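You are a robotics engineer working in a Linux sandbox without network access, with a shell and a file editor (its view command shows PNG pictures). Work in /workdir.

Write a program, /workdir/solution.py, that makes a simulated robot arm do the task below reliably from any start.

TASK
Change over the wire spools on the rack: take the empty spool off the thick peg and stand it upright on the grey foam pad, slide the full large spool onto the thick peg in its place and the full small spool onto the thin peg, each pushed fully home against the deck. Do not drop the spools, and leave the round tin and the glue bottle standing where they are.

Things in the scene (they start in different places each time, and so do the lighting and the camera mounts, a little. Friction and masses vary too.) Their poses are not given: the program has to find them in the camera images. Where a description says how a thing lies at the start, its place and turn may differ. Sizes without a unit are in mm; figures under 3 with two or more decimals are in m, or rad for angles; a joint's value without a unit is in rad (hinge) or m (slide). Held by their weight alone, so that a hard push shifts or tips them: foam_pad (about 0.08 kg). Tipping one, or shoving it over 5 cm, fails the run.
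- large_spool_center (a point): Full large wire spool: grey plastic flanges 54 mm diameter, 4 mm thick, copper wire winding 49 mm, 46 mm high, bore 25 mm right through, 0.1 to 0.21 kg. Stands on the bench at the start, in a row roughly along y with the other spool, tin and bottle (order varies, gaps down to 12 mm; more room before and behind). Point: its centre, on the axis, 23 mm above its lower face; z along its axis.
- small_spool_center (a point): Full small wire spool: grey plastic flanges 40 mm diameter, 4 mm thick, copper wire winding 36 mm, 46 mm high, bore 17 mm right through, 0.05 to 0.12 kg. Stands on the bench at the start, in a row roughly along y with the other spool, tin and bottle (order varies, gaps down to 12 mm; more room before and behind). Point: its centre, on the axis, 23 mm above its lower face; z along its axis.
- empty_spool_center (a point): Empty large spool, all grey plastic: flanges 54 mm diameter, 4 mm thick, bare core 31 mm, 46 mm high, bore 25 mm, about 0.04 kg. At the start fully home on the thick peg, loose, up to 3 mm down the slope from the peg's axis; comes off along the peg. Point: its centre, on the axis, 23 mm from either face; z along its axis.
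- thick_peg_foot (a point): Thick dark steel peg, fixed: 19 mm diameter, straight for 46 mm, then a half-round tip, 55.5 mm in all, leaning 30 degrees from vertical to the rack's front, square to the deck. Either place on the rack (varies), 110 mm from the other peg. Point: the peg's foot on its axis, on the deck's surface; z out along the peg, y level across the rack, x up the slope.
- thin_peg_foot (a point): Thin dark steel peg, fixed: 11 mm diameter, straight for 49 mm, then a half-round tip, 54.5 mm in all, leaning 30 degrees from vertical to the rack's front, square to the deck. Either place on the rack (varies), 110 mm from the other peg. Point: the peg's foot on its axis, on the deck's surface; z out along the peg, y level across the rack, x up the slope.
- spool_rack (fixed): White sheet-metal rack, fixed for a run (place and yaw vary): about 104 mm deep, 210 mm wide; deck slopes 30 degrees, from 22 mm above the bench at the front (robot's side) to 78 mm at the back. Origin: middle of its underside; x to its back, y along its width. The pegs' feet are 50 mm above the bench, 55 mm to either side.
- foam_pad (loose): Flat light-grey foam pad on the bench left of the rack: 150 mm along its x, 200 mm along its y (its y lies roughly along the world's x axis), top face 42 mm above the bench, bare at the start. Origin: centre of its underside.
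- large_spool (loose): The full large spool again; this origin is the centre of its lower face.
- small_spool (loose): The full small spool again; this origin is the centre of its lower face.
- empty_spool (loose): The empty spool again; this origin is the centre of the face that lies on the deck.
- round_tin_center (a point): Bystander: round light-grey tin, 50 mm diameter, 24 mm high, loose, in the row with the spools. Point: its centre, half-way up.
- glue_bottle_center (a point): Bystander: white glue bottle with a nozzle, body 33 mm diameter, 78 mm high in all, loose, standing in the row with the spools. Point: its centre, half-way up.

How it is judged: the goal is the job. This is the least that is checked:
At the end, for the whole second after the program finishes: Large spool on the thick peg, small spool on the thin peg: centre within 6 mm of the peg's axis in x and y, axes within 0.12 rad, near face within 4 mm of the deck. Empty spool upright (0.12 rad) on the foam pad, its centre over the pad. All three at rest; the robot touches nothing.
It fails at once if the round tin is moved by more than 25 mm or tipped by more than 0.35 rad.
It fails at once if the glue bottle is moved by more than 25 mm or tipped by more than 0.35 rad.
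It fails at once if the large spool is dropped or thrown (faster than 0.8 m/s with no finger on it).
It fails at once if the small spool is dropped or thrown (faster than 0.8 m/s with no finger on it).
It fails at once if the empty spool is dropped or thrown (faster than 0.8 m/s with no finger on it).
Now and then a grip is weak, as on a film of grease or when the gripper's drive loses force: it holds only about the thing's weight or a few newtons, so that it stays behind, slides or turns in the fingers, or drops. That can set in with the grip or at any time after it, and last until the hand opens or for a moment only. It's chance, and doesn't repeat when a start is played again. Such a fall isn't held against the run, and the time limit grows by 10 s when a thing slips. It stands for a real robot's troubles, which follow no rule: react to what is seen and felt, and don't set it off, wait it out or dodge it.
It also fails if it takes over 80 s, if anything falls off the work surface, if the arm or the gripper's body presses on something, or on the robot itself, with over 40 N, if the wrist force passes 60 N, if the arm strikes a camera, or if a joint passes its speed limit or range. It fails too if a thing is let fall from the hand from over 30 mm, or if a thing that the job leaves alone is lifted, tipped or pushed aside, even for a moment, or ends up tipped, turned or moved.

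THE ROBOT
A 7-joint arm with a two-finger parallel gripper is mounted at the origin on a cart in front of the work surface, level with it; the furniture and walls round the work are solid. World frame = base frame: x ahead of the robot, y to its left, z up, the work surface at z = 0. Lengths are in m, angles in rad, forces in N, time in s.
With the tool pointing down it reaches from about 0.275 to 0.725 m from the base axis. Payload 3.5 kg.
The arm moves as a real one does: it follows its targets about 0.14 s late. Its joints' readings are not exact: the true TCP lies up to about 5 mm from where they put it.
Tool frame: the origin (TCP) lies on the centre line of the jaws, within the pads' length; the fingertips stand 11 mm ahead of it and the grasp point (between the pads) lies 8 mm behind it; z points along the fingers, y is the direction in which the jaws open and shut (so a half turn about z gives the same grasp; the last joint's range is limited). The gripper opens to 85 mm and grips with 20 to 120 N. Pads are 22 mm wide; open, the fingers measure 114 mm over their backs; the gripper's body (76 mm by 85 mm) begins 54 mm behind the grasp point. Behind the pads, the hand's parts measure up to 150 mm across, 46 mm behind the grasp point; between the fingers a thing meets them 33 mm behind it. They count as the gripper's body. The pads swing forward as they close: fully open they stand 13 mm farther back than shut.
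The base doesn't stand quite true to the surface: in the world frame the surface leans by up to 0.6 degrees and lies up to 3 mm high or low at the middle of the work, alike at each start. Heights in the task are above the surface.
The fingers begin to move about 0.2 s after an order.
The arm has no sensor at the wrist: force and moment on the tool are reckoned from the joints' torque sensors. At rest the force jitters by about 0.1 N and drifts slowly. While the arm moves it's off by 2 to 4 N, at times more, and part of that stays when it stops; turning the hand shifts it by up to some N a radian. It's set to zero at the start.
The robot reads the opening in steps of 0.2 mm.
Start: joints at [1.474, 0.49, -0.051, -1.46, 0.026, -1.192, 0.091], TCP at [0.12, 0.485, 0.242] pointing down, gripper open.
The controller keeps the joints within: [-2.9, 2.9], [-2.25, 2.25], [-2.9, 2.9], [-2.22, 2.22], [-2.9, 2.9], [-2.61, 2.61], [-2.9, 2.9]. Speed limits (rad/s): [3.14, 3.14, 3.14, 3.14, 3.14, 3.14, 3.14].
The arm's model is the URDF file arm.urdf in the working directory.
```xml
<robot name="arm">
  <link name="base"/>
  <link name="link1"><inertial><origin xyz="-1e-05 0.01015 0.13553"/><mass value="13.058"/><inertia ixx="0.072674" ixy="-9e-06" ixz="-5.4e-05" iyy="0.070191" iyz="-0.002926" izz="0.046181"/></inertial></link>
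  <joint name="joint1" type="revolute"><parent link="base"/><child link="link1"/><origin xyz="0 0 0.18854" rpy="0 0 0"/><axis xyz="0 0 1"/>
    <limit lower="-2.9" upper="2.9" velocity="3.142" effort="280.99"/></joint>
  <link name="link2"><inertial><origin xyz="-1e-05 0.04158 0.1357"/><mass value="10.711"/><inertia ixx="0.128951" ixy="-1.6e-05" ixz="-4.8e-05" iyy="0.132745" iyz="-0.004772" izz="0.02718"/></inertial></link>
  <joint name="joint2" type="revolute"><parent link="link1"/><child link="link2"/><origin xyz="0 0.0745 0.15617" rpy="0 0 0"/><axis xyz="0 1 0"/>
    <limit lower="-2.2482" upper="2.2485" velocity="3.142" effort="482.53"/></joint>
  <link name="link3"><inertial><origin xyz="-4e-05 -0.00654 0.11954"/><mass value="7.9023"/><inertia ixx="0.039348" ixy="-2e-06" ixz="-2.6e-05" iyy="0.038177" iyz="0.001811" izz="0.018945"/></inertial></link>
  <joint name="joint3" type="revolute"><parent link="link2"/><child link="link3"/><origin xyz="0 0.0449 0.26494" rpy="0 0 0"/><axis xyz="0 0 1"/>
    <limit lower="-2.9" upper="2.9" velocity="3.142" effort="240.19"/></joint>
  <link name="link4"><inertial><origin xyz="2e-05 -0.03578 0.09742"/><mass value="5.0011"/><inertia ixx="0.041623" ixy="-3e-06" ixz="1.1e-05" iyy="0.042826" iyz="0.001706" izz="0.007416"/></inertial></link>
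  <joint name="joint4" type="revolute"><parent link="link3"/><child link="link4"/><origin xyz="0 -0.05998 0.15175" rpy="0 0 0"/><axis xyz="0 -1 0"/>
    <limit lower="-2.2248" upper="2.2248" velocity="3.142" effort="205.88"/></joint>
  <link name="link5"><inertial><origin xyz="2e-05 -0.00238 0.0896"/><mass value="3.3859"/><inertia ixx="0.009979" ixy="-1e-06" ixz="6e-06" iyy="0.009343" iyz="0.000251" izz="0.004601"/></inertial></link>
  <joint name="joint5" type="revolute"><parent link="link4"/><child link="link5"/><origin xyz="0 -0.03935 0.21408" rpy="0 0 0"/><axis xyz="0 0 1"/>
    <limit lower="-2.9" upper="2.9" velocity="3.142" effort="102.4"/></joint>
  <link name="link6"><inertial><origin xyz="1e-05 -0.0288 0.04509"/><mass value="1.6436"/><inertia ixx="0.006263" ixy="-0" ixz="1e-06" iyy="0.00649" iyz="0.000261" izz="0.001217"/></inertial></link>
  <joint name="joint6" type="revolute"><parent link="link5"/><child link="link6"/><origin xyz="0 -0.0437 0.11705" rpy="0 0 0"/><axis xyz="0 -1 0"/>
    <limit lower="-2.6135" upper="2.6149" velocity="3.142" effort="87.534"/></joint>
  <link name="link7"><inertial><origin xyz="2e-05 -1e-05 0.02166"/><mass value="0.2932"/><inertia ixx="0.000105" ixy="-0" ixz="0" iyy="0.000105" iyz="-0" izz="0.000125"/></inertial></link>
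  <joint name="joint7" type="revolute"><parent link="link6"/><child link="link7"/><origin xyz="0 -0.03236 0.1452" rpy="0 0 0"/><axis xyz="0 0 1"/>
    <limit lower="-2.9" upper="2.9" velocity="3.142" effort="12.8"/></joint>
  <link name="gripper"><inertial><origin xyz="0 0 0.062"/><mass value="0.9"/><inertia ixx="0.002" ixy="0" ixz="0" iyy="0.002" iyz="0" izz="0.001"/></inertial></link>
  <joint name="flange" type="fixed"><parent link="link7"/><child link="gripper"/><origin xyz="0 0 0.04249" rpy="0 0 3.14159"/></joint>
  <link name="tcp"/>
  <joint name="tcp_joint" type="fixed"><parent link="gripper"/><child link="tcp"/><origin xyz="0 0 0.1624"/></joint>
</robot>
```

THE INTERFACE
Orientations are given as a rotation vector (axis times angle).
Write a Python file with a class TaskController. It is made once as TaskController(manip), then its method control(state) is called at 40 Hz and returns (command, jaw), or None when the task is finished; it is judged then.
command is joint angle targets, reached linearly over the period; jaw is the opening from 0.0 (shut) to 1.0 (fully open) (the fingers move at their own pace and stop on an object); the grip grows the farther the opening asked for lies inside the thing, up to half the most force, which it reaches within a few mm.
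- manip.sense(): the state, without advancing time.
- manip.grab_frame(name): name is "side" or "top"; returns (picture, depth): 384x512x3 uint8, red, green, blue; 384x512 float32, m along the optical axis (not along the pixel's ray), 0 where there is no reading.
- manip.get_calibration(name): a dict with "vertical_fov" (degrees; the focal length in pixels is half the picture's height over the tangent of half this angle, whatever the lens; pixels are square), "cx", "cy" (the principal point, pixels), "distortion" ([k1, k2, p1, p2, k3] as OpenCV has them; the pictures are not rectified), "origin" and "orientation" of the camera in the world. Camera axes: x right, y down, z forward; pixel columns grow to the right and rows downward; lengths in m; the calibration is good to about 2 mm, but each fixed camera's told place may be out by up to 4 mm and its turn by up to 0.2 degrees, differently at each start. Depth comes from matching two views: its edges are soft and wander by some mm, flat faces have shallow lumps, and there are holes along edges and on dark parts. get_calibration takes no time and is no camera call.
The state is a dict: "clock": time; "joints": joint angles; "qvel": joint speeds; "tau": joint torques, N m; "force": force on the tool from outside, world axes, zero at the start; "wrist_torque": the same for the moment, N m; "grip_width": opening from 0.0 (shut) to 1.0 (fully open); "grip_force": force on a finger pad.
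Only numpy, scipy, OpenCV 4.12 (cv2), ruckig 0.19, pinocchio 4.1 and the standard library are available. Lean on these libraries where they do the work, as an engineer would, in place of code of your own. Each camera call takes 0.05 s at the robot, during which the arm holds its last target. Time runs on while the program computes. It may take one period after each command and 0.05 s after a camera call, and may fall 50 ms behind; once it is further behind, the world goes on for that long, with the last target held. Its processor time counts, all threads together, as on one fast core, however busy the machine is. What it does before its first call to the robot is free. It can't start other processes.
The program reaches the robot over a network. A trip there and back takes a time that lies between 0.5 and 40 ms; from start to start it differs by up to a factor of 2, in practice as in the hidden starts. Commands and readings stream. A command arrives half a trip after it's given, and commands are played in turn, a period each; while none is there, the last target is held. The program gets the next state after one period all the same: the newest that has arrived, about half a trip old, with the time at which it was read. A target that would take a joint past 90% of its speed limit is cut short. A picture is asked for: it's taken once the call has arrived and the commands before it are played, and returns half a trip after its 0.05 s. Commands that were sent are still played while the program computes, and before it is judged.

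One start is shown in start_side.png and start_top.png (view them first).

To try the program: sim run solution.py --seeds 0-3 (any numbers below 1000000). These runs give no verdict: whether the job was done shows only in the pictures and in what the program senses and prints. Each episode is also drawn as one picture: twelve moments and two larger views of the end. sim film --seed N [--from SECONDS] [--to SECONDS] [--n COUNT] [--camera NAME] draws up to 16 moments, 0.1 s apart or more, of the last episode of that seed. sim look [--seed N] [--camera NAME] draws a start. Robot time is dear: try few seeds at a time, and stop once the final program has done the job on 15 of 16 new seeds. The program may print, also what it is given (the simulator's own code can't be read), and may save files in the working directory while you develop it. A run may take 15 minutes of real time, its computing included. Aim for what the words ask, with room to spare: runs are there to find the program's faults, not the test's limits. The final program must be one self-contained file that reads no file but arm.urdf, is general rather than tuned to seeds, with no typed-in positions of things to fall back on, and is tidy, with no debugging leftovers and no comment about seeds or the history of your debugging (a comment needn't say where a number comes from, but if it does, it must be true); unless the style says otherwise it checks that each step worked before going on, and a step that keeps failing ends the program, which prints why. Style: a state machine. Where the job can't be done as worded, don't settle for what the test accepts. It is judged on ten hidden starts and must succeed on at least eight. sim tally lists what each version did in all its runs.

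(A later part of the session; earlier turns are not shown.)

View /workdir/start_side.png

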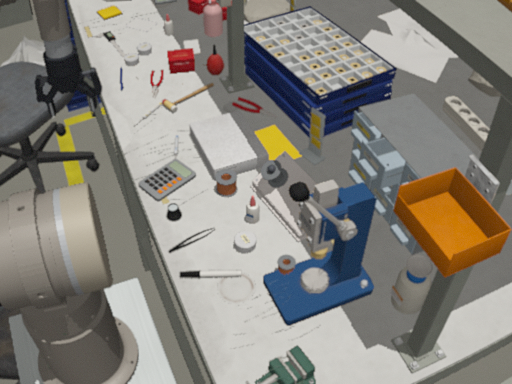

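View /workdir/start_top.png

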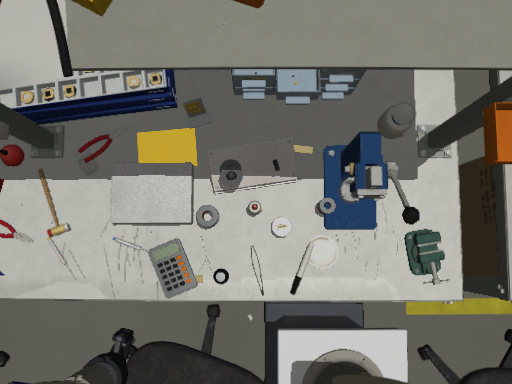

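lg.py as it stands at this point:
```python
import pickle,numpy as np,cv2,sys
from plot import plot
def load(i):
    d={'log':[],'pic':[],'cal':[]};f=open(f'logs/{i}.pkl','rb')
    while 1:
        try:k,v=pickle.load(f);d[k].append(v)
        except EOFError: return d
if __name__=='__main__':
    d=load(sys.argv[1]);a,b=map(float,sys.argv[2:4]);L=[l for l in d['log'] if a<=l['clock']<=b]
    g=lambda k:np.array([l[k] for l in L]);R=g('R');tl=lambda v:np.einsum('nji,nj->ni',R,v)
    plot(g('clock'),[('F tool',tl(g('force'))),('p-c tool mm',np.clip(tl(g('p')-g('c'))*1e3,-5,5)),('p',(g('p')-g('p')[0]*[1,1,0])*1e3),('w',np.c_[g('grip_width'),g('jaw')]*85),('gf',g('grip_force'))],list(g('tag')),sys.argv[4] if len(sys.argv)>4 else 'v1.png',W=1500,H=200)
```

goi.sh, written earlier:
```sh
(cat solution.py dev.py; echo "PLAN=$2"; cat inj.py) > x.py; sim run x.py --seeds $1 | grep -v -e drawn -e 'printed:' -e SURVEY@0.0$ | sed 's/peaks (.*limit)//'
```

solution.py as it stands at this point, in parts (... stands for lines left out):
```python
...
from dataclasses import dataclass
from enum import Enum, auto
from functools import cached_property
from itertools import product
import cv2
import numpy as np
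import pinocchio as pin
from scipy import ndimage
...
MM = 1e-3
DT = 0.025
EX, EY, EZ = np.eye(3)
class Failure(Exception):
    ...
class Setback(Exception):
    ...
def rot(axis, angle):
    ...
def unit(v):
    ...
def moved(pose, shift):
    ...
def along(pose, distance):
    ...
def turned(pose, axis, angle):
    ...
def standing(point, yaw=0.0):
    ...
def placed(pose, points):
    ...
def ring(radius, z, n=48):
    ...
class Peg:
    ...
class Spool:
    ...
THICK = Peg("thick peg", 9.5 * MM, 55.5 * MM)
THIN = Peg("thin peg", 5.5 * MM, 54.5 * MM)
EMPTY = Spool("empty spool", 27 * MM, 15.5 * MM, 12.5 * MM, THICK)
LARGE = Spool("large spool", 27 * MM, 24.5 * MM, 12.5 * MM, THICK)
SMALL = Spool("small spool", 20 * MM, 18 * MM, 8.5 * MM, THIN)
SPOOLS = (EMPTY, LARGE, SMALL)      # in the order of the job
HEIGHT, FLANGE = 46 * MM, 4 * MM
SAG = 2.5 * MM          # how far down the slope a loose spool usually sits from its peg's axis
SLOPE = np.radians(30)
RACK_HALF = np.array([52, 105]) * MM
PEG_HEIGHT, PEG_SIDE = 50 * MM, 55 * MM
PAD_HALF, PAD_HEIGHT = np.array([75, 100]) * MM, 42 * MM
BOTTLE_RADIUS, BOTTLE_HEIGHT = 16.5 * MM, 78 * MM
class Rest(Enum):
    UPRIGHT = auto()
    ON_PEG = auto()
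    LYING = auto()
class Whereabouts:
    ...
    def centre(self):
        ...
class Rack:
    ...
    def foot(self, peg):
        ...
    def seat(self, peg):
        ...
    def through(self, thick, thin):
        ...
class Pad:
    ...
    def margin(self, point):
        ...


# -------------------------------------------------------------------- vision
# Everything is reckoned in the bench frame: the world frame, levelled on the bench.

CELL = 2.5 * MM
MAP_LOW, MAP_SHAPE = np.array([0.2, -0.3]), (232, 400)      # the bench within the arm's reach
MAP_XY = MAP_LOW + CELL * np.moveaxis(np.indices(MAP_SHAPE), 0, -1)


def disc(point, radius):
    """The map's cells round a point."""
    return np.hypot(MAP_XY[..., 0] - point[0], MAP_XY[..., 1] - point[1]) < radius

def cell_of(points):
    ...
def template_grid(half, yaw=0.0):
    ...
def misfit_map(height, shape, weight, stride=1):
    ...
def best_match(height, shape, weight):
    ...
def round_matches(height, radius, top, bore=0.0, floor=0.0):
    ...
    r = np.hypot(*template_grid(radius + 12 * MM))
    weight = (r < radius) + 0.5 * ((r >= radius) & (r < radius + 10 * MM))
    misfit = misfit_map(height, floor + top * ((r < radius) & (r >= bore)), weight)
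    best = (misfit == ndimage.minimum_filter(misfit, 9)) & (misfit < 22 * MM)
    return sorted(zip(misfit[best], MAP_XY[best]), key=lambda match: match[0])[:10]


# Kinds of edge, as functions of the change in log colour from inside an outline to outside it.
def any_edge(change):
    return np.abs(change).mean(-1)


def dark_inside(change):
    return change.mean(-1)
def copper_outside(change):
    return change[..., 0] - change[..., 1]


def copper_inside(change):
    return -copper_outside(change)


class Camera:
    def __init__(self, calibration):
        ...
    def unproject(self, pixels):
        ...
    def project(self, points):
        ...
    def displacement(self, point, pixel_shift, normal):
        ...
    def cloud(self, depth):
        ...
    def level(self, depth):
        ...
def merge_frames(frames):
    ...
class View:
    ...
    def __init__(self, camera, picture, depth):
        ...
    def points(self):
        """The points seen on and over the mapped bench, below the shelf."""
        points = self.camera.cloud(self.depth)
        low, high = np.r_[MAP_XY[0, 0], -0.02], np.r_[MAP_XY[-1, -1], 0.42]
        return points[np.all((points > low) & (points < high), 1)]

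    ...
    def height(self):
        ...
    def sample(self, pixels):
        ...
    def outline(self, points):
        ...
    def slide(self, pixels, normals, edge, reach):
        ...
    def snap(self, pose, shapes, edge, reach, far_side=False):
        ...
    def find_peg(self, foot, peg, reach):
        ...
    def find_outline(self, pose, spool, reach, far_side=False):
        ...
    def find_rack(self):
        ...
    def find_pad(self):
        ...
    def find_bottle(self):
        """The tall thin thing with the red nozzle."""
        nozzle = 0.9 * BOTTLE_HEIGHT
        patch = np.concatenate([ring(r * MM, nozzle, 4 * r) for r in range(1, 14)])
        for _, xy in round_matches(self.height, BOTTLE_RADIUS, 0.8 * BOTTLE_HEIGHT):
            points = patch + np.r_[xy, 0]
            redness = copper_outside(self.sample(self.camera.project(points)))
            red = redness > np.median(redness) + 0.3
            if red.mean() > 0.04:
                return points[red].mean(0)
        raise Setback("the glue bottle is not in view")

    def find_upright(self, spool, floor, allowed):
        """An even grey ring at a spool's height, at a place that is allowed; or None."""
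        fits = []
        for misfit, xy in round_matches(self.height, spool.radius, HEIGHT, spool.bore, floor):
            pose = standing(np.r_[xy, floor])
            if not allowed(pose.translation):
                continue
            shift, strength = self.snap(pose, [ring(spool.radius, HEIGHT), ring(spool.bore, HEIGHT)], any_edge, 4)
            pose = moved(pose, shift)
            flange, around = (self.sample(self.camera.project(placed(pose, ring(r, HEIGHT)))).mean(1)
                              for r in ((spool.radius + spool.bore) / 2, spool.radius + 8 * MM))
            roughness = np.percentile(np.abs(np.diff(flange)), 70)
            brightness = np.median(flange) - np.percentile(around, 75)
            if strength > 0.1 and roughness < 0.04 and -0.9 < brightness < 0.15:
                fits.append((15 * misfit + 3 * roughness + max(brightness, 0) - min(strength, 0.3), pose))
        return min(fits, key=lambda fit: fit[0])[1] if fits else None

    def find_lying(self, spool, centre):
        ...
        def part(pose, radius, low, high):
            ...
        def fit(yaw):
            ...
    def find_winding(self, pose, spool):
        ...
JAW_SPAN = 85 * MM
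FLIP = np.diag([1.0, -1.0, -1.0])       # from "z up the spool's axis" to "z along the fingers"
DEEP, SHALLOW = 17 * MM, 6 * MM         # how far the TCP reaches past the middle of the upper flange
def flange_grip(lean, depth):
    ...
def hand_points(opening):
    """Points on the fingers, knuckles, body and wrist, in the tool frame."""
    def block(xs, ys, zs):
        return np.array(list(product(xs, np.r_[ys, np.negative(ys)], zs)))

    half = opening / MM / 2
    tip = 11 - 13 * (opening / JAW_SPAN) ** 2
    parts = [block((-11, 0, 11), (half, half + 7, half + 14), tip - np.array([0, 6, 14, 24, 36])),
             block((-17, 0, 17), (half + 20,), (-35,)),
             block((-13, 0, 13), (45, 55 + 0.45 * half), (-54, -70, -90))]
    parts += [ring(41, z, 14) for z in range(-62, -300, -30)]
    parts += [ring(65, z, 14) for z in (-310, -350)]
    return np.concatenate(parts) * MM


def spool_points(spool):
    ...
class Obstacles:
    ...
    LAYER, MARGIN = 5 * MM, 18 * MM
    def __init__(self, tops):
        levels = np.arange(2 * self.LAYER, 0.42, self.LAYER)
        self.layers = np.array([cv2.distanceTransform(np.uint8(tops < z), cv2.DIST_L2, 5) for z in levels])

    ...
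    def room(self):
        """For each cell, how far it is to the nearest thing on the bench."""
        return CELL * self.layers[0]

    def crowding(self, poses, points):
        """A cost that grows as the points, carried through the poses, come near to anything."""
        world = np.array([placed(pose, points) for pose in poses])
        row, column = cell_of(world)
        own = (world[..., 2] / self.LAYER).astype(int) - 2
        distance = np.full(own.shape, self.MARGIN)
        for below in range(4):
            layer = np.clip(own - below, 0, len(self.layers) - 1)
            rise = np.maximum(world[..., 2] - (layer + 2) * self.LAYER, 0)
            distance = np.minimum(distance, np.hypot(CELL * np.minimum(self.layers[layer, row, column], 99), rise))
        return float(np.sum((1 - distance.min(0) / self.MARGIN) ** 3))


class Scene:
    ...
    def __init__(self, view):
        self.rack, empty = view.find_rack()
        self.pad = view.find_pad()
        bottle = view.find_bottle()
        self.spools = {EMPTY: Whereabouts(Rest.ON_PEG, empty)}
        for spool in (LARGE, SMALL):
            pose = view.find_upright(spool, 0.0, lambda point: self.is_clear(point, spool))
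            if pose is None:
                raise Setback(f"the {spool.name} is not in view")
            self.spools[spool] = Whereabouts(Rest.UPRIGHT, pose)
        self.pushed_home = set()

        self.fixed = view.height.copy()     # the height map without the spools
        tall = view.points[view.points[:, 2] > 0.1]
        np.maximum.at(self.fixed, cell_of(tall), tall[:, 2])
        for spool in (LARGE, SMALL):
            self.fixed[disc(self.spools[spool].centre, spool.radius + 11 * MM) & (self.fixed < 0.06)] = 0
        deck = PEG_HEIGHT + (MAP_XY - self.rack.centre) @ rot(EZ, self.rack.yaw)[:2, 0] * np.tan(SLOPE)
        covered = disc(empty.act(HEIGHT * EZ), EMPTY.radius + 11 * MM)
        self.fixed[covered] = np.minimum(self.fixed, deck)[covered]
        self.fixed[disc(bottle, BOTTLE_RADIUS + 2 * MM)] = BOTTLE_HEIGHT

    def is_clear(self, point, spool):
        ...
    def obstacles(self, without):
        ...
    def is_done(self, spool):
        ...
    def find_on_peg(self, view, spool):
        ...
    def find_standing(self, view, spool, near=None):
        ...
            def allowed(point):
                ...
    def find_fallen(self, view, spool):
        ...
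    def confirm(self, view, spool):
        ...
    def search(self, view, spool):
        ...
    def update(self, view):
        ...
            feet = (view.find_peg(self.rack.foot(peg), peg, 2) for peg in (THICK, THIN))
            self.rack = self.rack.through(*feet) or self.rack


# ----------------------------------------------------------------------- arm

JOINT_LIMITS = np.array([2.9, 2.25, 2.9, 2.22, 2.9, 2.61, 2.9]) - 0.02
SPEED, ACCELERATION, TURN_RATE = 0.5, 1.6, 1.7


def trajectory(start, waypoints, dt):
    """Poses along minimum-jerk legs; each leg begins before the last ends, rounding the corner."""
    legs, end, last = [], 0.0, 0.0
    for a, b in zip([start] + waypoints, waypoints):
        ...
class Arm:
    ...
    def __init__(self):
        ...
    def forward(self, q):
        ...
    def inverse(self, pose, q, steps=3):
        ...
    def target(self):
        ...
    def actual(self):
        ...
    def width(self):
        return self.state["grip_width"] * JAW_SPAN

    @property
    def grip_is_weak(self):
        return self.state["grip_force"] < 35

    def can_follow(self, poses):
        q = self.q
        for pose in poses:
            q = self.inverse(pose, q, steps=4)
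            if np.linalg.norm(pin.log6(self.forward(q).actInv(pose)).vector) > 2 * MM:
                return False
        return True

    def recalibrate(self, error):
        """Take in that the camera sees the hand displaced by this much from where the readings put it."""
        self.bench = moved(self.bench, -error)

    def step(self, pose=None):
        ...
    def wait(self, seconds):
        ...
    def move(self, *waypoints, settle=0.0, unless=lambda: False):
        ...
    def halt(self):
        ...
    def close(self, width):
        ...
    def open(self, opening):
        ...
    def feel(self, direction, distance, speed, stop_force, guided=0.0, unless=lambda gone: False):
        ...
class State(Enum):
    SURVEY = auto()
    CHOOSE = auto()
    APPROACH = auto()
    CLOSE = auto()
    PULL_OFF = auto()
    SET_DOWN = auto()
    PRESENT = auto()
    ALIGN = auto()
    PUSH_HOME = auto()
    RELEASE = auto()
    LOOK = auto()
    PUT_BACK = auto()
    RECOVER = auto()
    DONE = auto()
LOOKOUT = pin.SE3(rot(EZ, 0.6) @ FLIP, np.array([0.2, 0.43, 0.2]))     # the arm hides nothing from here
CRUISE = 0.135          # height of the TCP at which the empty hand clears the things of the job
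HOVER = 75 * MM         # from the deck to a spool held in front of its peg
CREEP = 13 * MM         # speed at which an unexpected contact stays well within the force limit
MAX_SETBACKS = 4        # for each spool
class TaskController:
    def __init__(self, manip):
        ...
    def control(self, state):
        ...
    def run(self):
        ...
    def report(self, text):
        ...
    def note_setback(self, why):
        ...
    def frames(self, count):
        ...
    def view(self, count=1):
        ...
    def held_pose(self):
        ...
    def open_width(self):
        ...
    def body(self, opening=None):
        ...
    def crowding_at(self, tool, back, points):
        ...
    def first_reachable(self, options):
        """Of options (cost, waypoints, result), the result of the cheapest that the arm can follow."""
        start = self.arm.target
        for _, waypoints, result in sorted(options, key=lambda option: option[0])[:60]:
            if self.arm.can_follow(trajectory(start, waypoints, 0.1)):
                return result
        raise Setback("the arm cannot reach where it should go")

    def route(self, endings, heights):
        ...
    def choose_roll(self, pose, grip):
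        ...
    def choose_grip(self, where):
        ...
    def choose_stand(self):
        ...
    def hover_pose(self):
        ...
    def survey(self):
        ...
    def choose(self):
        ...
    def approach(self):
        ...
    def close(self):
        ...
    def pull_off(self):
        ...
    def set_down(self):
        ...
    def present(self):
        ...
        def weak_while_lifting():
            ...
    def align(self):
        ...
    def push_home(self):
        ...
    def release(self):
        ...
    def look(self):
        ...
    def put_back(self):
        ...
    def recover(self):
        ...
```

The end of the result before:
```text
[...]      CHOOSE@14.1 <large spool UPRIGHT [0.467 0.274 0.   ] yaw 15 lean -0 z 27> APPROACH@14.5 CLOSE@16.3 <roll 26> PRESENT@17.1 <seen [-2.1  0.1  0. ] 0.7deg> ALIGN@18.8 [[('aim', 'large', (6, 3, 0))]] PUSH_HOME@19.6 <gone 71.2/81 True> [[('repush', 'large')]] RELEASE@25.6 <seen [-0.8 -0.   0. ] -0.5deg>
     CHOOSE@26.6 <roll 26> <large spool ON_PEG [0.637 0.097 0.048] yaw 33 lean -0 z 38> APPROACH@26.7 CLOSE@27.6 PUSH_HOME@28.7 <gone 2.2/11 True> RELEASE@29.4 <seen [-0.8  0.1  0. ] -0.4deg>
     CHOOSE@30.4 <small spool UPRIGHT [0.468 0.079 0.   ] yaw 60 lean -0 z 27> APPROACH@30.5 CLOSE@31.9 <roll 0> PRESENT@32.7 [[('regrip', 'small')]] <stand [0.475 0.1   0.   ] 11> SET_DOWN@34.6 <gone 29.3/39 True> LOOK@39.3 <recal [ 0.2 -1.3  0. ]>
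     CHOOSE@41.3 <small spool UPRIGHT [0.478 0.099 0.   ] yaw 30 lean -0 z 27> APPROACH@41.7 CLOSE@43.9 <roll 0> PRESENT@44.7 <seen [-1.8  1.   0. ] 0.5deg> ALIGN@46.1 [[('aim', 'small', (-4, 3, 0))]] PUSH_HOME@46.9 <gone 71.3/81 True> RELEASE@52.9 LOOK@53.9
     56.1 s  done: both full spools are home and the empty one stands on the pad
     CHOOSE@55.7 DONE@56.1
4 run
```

```bash
cd /workdir; cat > t10.py <<'E'
from solution import *
from lg import load
d=load('d651_1');c=Camera(d['cal'][0]);bench=c.level(d['pic'][0]['dep']);arm=Arm();arm.bench=bench
o=[]
for p in [p for p in d['pic'] if p['state']=='LOOK'][1:3]:
    im=cv2.resize((255*(np.float32(p['pic'])[...,::-1]/255)**.6).astype(np.uint8)[130:340,90:360],None,fx=3.5,fy=3.5,interpolation=cv2.INTER_CUBIC);o.append(im)
top=np.hstack(o);o=[]
_,pics,_=__import__('pickle').load(open('log_e1.pkl','rb'));log=__import__('pickle').load(open('log_e1.pkl','rb'))[0]
for i in (7,9):
    tag,t,s,P=pics[i];q=min(log,key=lambda l:np.abs(l['c']-P[:3,3]).sum()+np.abs(l['R']-P[:3,:3]).sum())['joints'];arm.forward(q)
    im=cv2.resize(t[0][...,::-1],None,fx=3.5,fy=3.5)
    for j,pts in ((6,[(0,-.032,0),(0,.04,0),(0,.075,0)]),(5,[(0,0,z) for z in (.05,-.02,-.09,-.16)])):
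        for pt in pts:
            w=bench.actInv(arm.data.oMi[j].act(np.array(pt,float)));u=c.project(w);r=.065*c.K[0,0]/c.pose.actInv(w)[2]
            cv2.circle(im,tuple((u*3.5).astype(int)),int(r*3.5),(0,0,255),1)
    o.append(im[455:455+735,420:420+945])
cv2.imwrite('v1.png',np.vstack([top,np.hstack(o)]))
E
python3 t10.py; sim film --seed 1 --from 26 --to 29.4 --n 8 --camera top
```

View /workdir/v1.png

```text
picture: /workdir/pics/part_1_1.png
```

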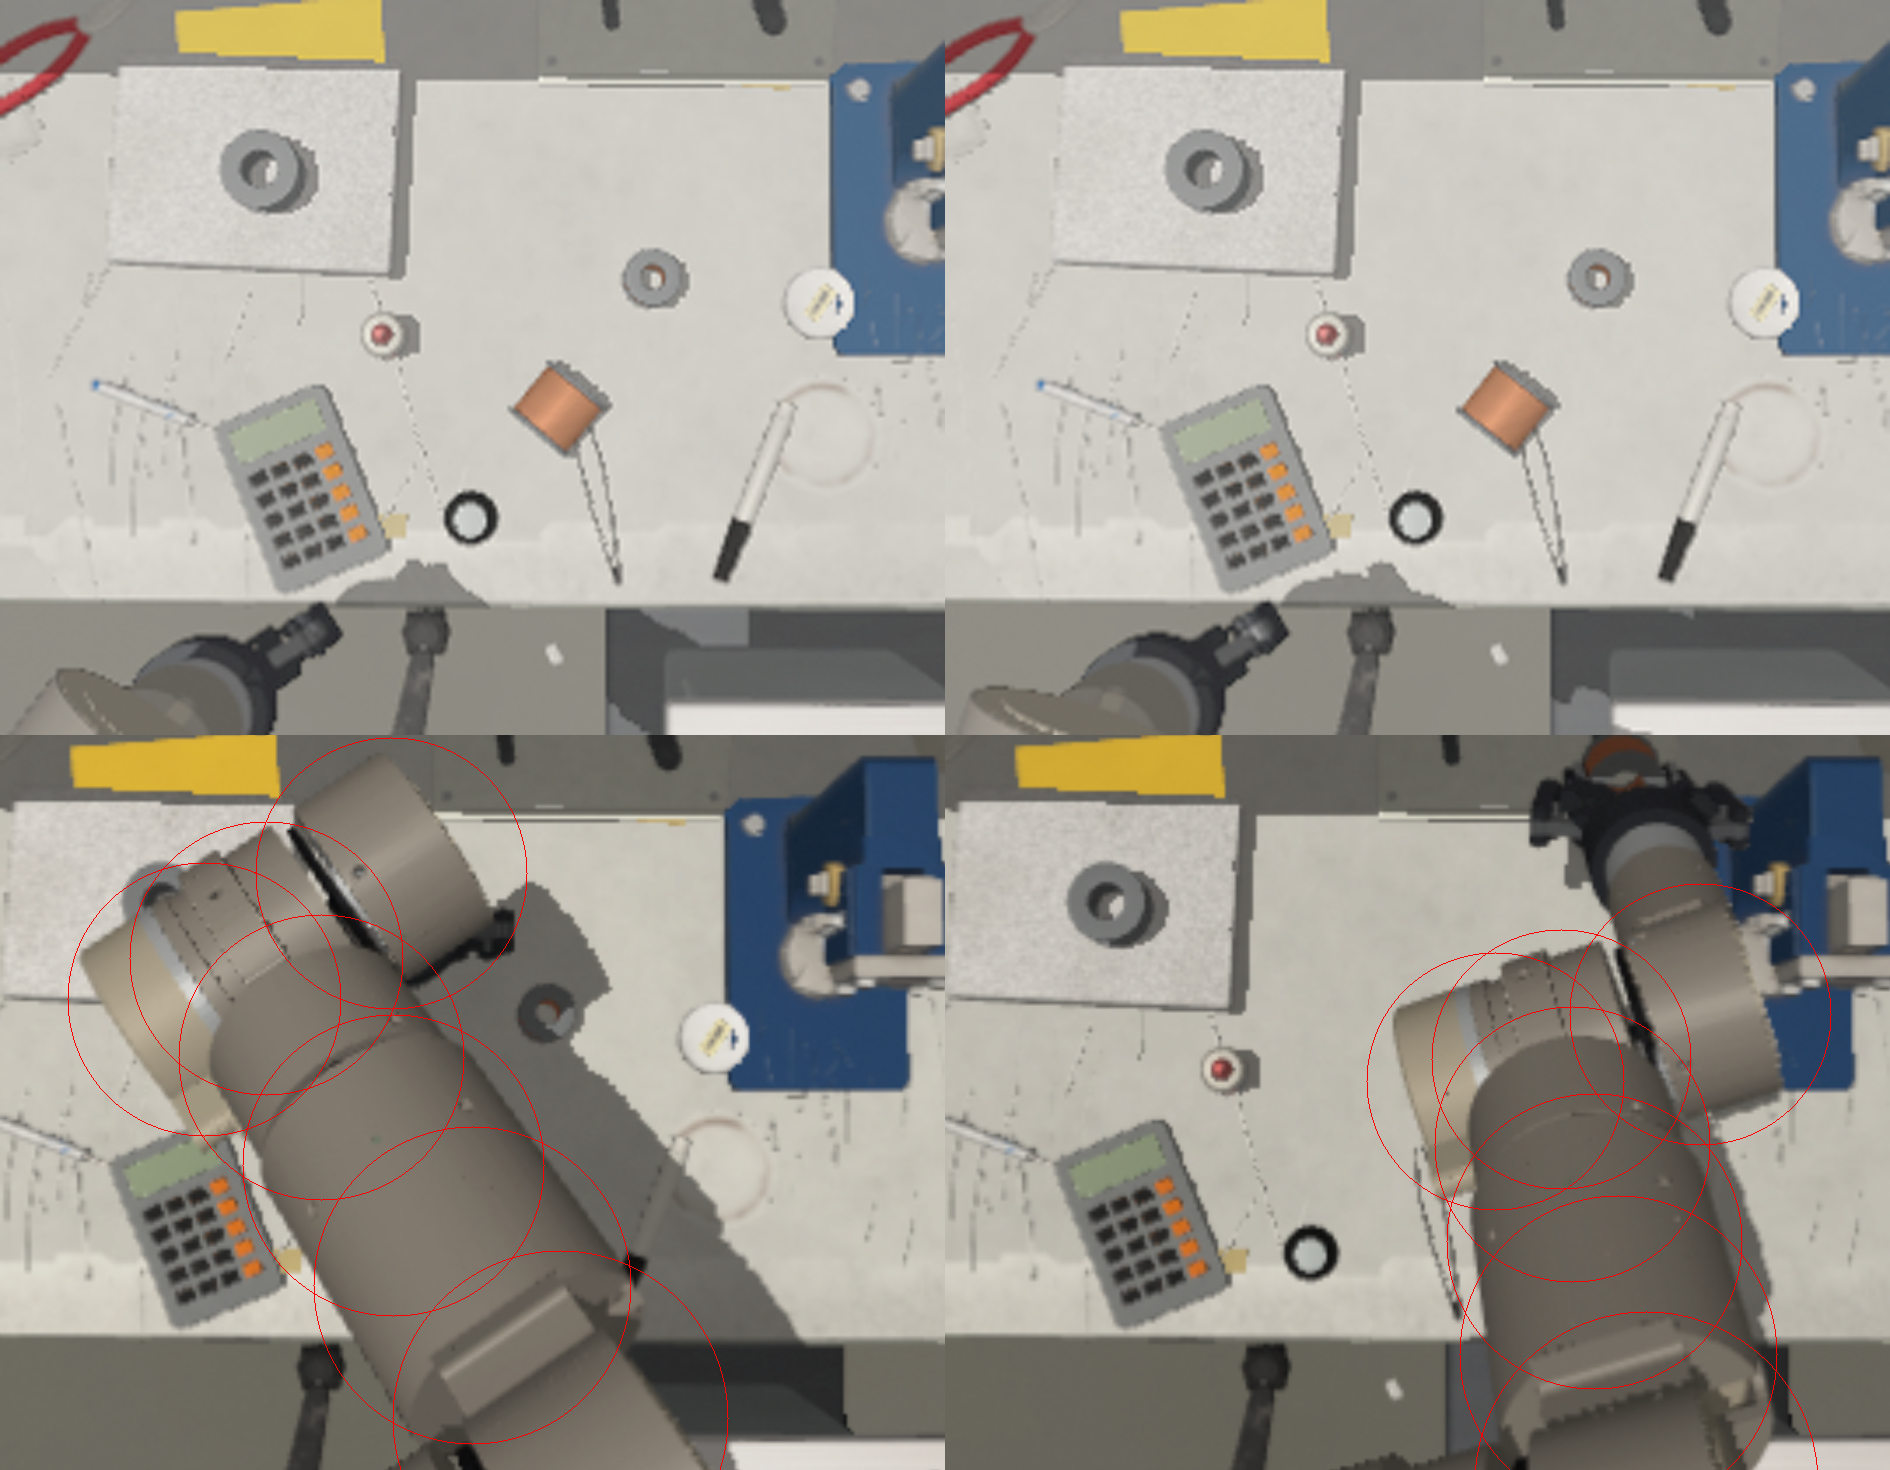

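View /workdir/pics/part_1_1.png

```bash
cd /workdir; cat > t11.py <<'E'
from solution import *
from lg import load
from scipy.spatial import cKDTree
np.set_printoptions(precision=3,suppress=True)
import glob,os
for f in sorted(glob.glob('logs/*_*.pkl')):
    i=os.path.basename(f)[:-4]
    d=load(i);c=Camera(d['cal'][0]);p=d['pic'][0];arm=Arm();arm.bench=c.level(p['dep']);v=View(c,np.float32(p['pic']),p['dep'])
    P=v.points;P=P[(P[:,2]>.11)&(P[:,1]<.05)&(P[:,0]<.62)];t=cKDTree(P);best=(9,)
    for l in d['log'][::2]+d['log'][-1:]:
        arm.forward(l['joints']);W=np.array([arm.bench.actInv(arm.data.oMi[j].act(np.array(pt,float))) for j,pts in ((6,[(0,-.032,0),(0,.04,0),(0,.075,0),(0,-.032,.08)]),(5,[(0,0,z) for z in (.05,-.02,-.09,-.16)])) for pt in pts])
        dd,k=t.query(W);j=dd.argmin();best=min(best,(dd[j],j,l['tag'],l['clock'],W[j],P[k[j]]),key=lambda b:b[0])
    print(i,f'{best[0]:.3f}',*best[1:])
    if i=='94be_2': print('END',dd,W,l['p'],l['R'][:,2])
E
python3 t11.py
```

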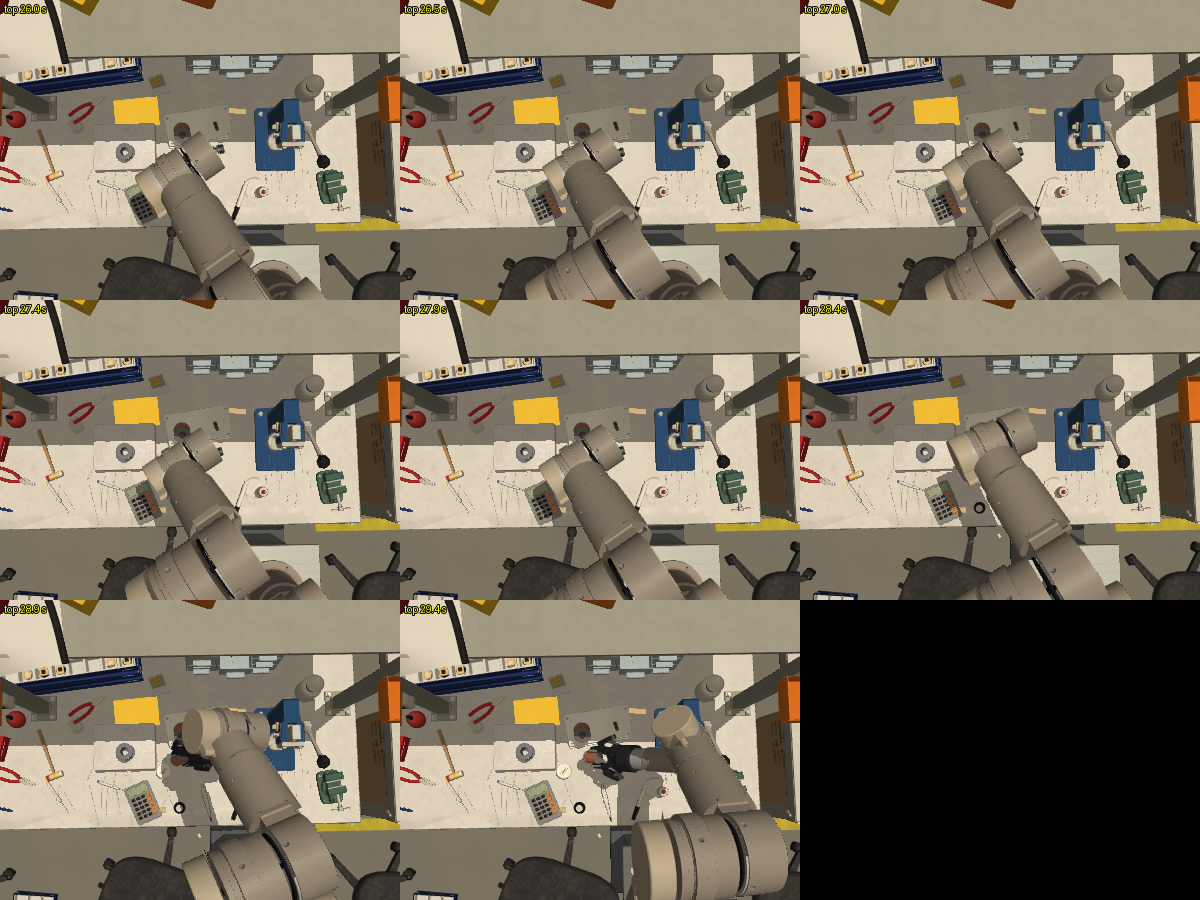

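```text
03a8_0 0.070 3 GRASP 15.6583 [0.467 0.077 0.297] [0.476 0.014 0.268]
03a8_1 0.070 3 CLOSE 19.1917 [0.467 0.076 0.299] [0.476 0.014 0.268]
0f7a_0 0.093 3 GRASP 3.8 [0.479 0.097 0.306] [0.489 0.012 0.267]
3be1_0 0.090 3 RELEASE 36.7 [0.49  0.082 0.318] [0.499 0.008 0.268]
3be1_1 0.096 3 CLOSE 27.9583 [0.543 0.094 0.305] [0.534 0.004 0.271]
8127_0 0.090 3 GRASP 35.9333 [0.442 0.089 0.298] [0.47  0.008 0.269]
8798_0 0.067 3 RELEASE 36.0 [0.445 0.065 0.303] [0.471 0.012 0.272]
8798_1 0.068 3 RELEASE 36.7 [0.444 0.063 0.308] [0.471 0.012 0.272]
935c_0 0.097 3 GRASP 3.4667 [0.485 0.101 0.305] [0.487 0.013 0.265]
935c_1 0.098 3 CLOSE 4.2167 [0.486 0.102 0.305] [0.487 0.013 0.265]
94be_1 0.144 3 GRASP 14.4417 [0.405 0.146 0.298] [0.459 0.018 0.263]
94be_2 0.056 0 PRESENT 29.3917 [0.414 0.005 0.393] [ 0.403 -0.049  0.382]
END [0.056 0.12  0.153 0.089 0.134 0.175 0.23  0.291] [[0.414 0.005 0.393]
 [0.456 0.045 0.436]
 [0.476 0.064 0.457]
 [0.42  0.061 0.336]
 [0.414 0.037 0.489]
 [0.369 0.027 0.541]
 [0.324 0.018 0.593]
 [0.278 0.008 0.646]] [0.436 0.252 0.144] [ 0.076  0.7   -0.71 ]
9eb2_0 0.074 3 GRASP 3.7 [0.489 0.071 0.305] [0.488 0.008 0.268]
9eb2_1 0.074 3 CLOSE 4.1583 [0.489 0.072 0.305] [0.488 0.008 0.268]
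a200_0 0.099 3 GRASP 25.4417 [0.492 0.103 0.297] [0.484 0.01  0.265]
c6a3_0 0.098 3 GRASP 14.75 [0.454 0.099 0.306] [0.467 0.01  0.268]
d305_0 0.086 3 RELEASE 35.1917 [0.477 0.083 0.309] [0.478 0.009 0.265]
d305_1 0.086 3 RELEASE 35.7417 [0.477 0.083 0.309] [0.478 0.009 0.265]
d651_0 0.092 3 GRASP 4.1417 [0.495 0.095 0.305] [0.489 0.013 0.264]
d651_1 0.092 3 CLOSE 4.1667 [0.495 0.095 0.305] [0.489 0.013 0.264]
```

```bash
cd /workdir; python3 - <<'E'
s=open('solution.py').read()
def rep(a,b):
    global s
    assert s.count(a)==1,(s.count(a),a)
    s=s.replace(a,b)
rep('''            flange, around = (self.sample(self.camera.project(placed(pose, ring(r, HEIGHT)))).mean(1)
                              for r in ((spool.radius + spool.bore) / 2, spool.radius + 8 * MM))
            roughness = np.percentile(np.abs(np.diff(flange)), 70)
            brightness = np.median(flange) - np.percentile(around, 75)
            if strength > 0.1 and roughness < 0.04 and -0.9 < brightness < 0.15:
''','''            flange, around = (self.sample(self.camera.project(placed(pose, ring(r, HEIGHT))))
                              for r in ((spool.radius + spool.bore) / 2, spool.radius + 8 * MM))
            roughness = np.percentile(np.abs(np.diff(flange.mean(1))), 70)
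            brightness = np.median(flange.mean(1)) - np.percentile(around.mean(1), 75)
            grey = np.percentile(redness(flange), 75) < 0.25
            if grey and strength > 0.1 and roughness < 0.04 and -0.9 < brightness < 0.15:
''')
rep('''# Kinds of edge,''','''def redness(shade):
    return shade[..., 0] - shade[..., 1]


# Kinds of edge,''')
rep('''    return change[..., 0] - change[..., 1]''','''    return redness(change)''')
rep("return -copper_outside(change)","return -redness(change)")
rep('''            redness = copper_outside(self.sample(self.camera.project(points)))
            red = redness > np.median(redness) + 0.3
''','''            tint = redness(self.sample(self.camera.project(points)))
            red = tint > np.median(tint) + 0.3
''')
rep('''        levels = np.arange(2 * self.LAYER, 0.42, self.LAYER)
        self.layers = np.array([cv2.distanceTransform(np.uint8(tops < z), cv2.DIST_L2, 5) for z in levels])
''','''        self.levels = np.arange(2 * self.LAYER, MAP_TOP, self.LAYER)
        self.layers = CELL * np.array([cv2.distanceTransform(np.uint8(tops < z), cv2.DIST_L2, 5)
                                       for z in self.levels])
''')
rep("return CELL * self.layers[0]",'''return self.layers[0]

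    def distance(self, points):
        """From the nearest of the points to the nearest thing, or to the bench."""
        row, column = cell_of(points)
        rise = np.maximum(points[:, 2] - self.levels[:, None], 0)
        return min(np.hypot(self.layers[:, row, column], rise).min(), points[:, 2].min())''')
rep("np.hypot(CELL * np.minimum(self.layers[layer, row, column], 99), rise)","np.hypot(self.layers[layer, row, column], rise)")
rep("np.r_[MAP_XY[-1, -1], 0.42]","np.r_[MAP_XY[-1, -1], MAP_TOP]")
rep("MAP_XY = MAP_LOW","MAP_TOP = 0.42\nMAP_XY = MAP_LOW")
rep('''        self.fixed[disc(bottle''','''        self.fixed[-12:] = MAP_TOP          # what lies beyond the map is unknown
        self.fixed[disc(bottle''')
rep('''    def can_follow(self, poses):
        q = self.q
        for pose in poses:
            q = self.inverse(pose, q, steps=4)
            if np.linalg.norm(pin.log6(self.forward(q).actInv(pose)).vector) > 2 * MM:
                return False
        return True
''','''    def can_follow(self, poses, obstacles):
        """Whether the joints can take the tool through the poses, with wrist and forearm clear of things."""
        q, spheres = self.q, []
        for pose in poses:
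            q = self.inverse(pose, q, steps=4)
            if np.linalg.norm(pin.log6(self.forward(q).actInv(pose)).vector) > 2 * MM:
                return False
            spheres += [placed(self.bench.actInv(self.data.oMi[joint]), centres)
                        for joint, centres in LINK_SPHERES.items()]
        return obstacles.distance(np.concatenate(spheres)) > LINK_RADIUS
''')
rep("SPEED, ACCELERATION,",'''LINK_RADIUS = 68 * MM       # spheres that cover forearm and wrist; their centres in the frames of joints 5 and 6
LINK_SPHERES = {5: np.outer([50, -20, -90, -160], EZ) * MM, 6: np.outer([-32, 40, 75], EY) * MM}
SPEED, ACCELERATION,''')
rep("self.arm.can_follow(trajectory(start, waypoints, 0.1))","self.arm.can_follow(trajectory(start, waypoints, 0.1), self.obstacles)")
rep("key=lambda option: option[0])[:60]:","key=lambda option: option[0])[:120]:")
rep("    parts += [ring(65, z, 14) for z in (-310, -350)]\n","")
rep("knuckles, body and wrist, in","knuckles, body and last link, in")
open('solution.py','w').write(s)
E
sh goi.sh 0-3 "{'d651':[('topple','large',(.48,.22),62)],'94be':[('topple','small',(.44,.2),58)],'935c':[('topple','empty',(.42,.22),62)],'9eb2':[('aim','large',(-11,2,0)),('topple','small',(.53,.2),55)]}"
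```

```text
seed 0: ran (68.63 s, 3.55 s of it while the program computed)
  : {'wrist_N': 22.93, 'joint_speed': 0.76}
    id d651_2
     CHOOSE@1.2 <roll 0> <empty spool ON_PEG [0.644 0.094 0.048] yaw -0 lean -0 z 27> APPROACH@1.2 CLOSE@4.1 <recal [-0. -2. -0.]> PULL_OFF@5.2 <gone 63.3/75 False> <stand [0.52  0.442 0.042] 90> SET_DOWN@6.7 <gone 29.9/39 True> LOOK@12.4 <recal [ 2.1 -0.   0. ]>
     22.0 s  setback in PRESENT (large spool): toppled on purpose
     CHOOSE@13.9 <large spool UPRIGHT [0.489 0.274 0.   ] yaw -0 lean -0 z 27> APPROACH@14.3 CLOSE@16.2 [[('topple', 'large', (0.48, 0.22), 62)]] PRESENT@17.0
     RECOVER@22.0 LOOK@22.6
     25.4 s  setback in APPROACH (large spool): the arm cannot reach where it should go
     CHOOSE@25.0
     RECOVER@25.4 LOOK@26.0
     27.4 s  setback in APPROACH (large spool): the arm cannot reach where it should go
     CHOOSE@26.9
     RECOVER@27.4 LOOK@27.9
     CHOOSE@28.7 <large spool LYING [0.38  0.223 0.027] yaw -40 lean 45 z 40> APPROACH@29.2 CLOSE@31.4 <stand [0.375 0.25  0.   ] -40> SET_DOWN@32.2 <gone 30.2/39 True> LOOK@38.3 <recal [0.7 0.9 0. ]>
     CHOOSE@40.3 <large spool UPRIGHT [0.371 0.255 0.   ] yaw -75 lean -0 z 27> APPROACH@40.7 CLOSE@43.4 <roll 0> PRESENT@44.2 <seen [-0.  -1.3  0. ] 0.4deg> ALIGN@46.5 PUSH_HOME@47.0 <gone 70.8/81 True> RELEASE@52.9 <seen [-1.8  0.7  0. ] -0.3deg>
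     CHOOSE@53.9 <small spool UPRIGHT [0.451 0.176 0.   ] yaw -15 lean -0 z 27> APPROACH@54.0 CLOSE@55.3 <roll 0> PRESENT@56.2 <seen [ 2.2 -0.8  0. ] 0.3deg> ALIGN@57.6 PUSH_HOME@58.0 <gone 71.3/81 True> RELEASE@64.1 LOOK@65.0
     67.3 s  done: both full spools are home and the empty one stands on the pad
     CHOOSE@67.0 DONE@67.3
seed 1: ran (61.26 s, 2.02 s of it while the program computed)
  : {'wrist_N': 23.77, 'joint_speed': 0.72}
    id 94be_3
     CHOOSE@1.0 <roll 0> <empty spool ON_PEG [0.53  0.291 0.049] yaw 9 lean -0 z 27> APPROACH@1.0 CLOSE@3.1 <recal [-0.4  2.4  0. ]> PULL_OFF@4.2 <gone 63.1/75 False> <stand [0.466 0.466 0.042] 99> SET_DOWN@5.7 <gone 26.4/39 True> LOOK@11.1 <recal [-3.7 -0.6 -0. ]>
     CHOOSE@12.7 <large spool UPRIGHT [0.401 0.149 0.   ] yaw 15 lean -0 z 27> APPROACH@13.1 CLOSE@15.1 <roll 0> PRESENT@15.9 <seen [-0.5  0.2  0. ] -0.3deg> ALIGN@17.5 PUSH_HOME@17.9 <gone 70.8/81 True> RELEASE@23.9 <seen [-1.8  0.3 -0. ] -0.1deg>
     31.7 s  setback in PRESENT (small spool): toppled on purpose
     CHOOSE@24.9 <small spool UPRIGHT [0.438 0.229 0.   ] yaw 15 lean -0 z 27> APPROACH@25.0 CLOSE@26.2 [[('topple', 'small', (0.44, 0.2), 58)]] PRESENT@27.1
     RECOVER@31.7 LOOK@32.3
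     38.3 s  setback in CLOSE (small spool): the fingers did not close on the spool
     CHOOSE@34.6 <small spool UPRIGHT [0.578 0.036 0.   ] yaw 75 lean 15 z 38> APPROACH@35.1 CLOSE@37.5
     RECOVER@38.3 LOOK@39.3
     45.3 s  setback in CLOSE (small spool): the fingers did not close on the spool
     CHOOSE@41.7 <small spool UPRIGHT [0.578 0.036 0.   ] yaw 75 lean 15 z 38> APPROACH@42.1 CLOSE@44.4
     RECOVER@45.3 LOOK@46.3
     52.2 s  setback in CLOSE (small spool): the fingers did not close on the spool
     CHOOSE@48.7 <small spool UPRIGHT [0.578 0.036 0.   ] yaw 75 lean 15 z 38> APPROACH@49.0 CLOSE@51.4
     RECOVER@52.2 LOOK@53.2
     59.9 s  giving up in CLOSE: the fingers did not close on the spool (after 4 setbacks already)
     CHOOSE@56.4 <small spool UPRIGHT [0.578 0.036 0.   ] yaw 75 lean 15 z 38> APPROACH@56.8 CLOSE@59.1
seed 2: ran (56.63 s, 1.82 s of it while the program computed)
  : {'wrist_N': 23.52, 'joint_speed': 0.55}
    id 935c_2
     11.4 s  setback in SET_DOWN (empty spool): toppled on purpose
     CHOOSE@1.0 <roll 0> <empty spool ON_PEG [0.636 0.105 0.048] yaw 1 lean -0 z 27> APPROACH@1.0 CLOSE@3.8 <recal [ 0.  -1.5 -0. ]> PULL_OFF@5.0 <gone 62.2/75 False> [[('topple', 'empty', (0.42, 0.22), 62)]] SET_DOWN@6.5
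     RECOVER@11.4 LOOK@12.0
     CHOOSE@15.7 <empty spool LYING [0.407 0.222 0.027] yaw -18 lean 45 z 40> APPROACH@16.3 CLOSE@18.2 <stand [0.48  0.432 0.042] 132> SET_DOWN@19.0 <gone 33.0/39 True> LOOK@26.6 <recal [2.7 2.4 0. ]>
     CHOOSE@28.9 <large spool UPRIGHT [0.491 0.27  0.   ] yaw -0 lean -0 z 27> APPROACH@29.4 CLOSE@31.2 <roll 0> PRESENT@32.0 <seen [-0.6 -1.9  0. ] 0.4deg> ALIGN@33.6 PUSH_HOME@34.0 <gone 70.9/81 True> RELEASE@40.0 <seen [-1.4 -0.1  0. ] -0.2deg>
     CHOOSE@41.0 <small spool UPRIGHT [0.423 0.316 0.   ] yaw 60 lean -0 z 27> APPROACH@41.1 CLOSE@42.9 <roll 0> PRESENT@43.7 <seen [ 0.4 -1.7 -0. ] -0.3deg> ALIGN@45.7 PUSH_HOME@46.1 <gone 70.9/81 True> RELEASE@52.1 LOOK@53.0
     55.3 s  done: both full spools are home and the empty one stands on the pad
     CHOOSE@54.9 DONE@55.3
seed 3: ran (53.6 s, 1.93 s of it while the program computed)
  : {'wrist_N': 25.07, 'joint_speed': 0.75}
    id 9eb2_2
     CHOOSE@1.1 <roll 26> <empty spool ON_PEG [0.637 0.097 0.048] yaw 33 lean -0 z 27> APPROACH@1.2 CLOSE@4.0 <recal [ 1.2 -1.9  0.5]> PULL_OFF@5.1 <gone 62.2/75 False> <stand [0.49  0.427 0.042] 123> SET_DOWN@6.6 <gone 26.4/39 True> LOOK@12.0 <recal [-3.2 -2.  -0. ]>
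     22.1 s  setback in PUSH_HOME (large spool): the spool stopped 54 mm short of the deck
     CHOOSE@14.0 <large spool UPRIGHT [0.467 0.274 0.   ] yaw 15 lean -0 z 27> APPROACH@14.5 CLOSE@16.2 <roll 26> PRESENT@17.1 <seen [-2.1  0.1  0. ] 0.7deg> ALIGN@18.7 [[('aim', 'large', (-11, 2, 0))]] PUSH_HOME@19.5 <gone 17.7/81 True> <seen [-11.7   2.1   0. ] 0.9deg> ALIGN@22.8 PUSH_HOME@23.3 <gone 71.2/81 True> RELEASE@29.3 <seen [-0.7  0.8  0. ] -0.7deg>
     36.4 s  setback in PRESENT (small spool): toppled on purpose
     CHOOSE@30.4 <small spool UPRIGHT [0.468 0.079 0.   ] yaw 60 lean -0 z 27> APPROACH@30.5 CLOSE@31.9 [[('topple', 'small', (0.53, 0.2), 55)]] PRESENT@32.7
     RECOVER@36.4 LOOK@37.0
     51.0 s  setback in LOOK (small spool): the arm cannot reach where it should go
     CHOOSE@39.8 <small spool LYING [0.517 0.092 0.02 ] yaw -62 lean 45 z 45> APPROACH@40.2 CLOSE@42.9 <stand [0.5   0.125 0.   ] 58> SET_DOWN@43.7 <gone 32.4/39 True>
     51.6 s  setback in LOOK (small spool): the arm cannot reach where it should go
     52.1 s  setback in LOOK (small spool): the arm cannot reach where it should go
     52.3 s  giving up in LOOK: the arm cannot reach where it should go (after 4 setbacks already)
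     RECOVER@51.0 LOOK@52.3
4 run
```

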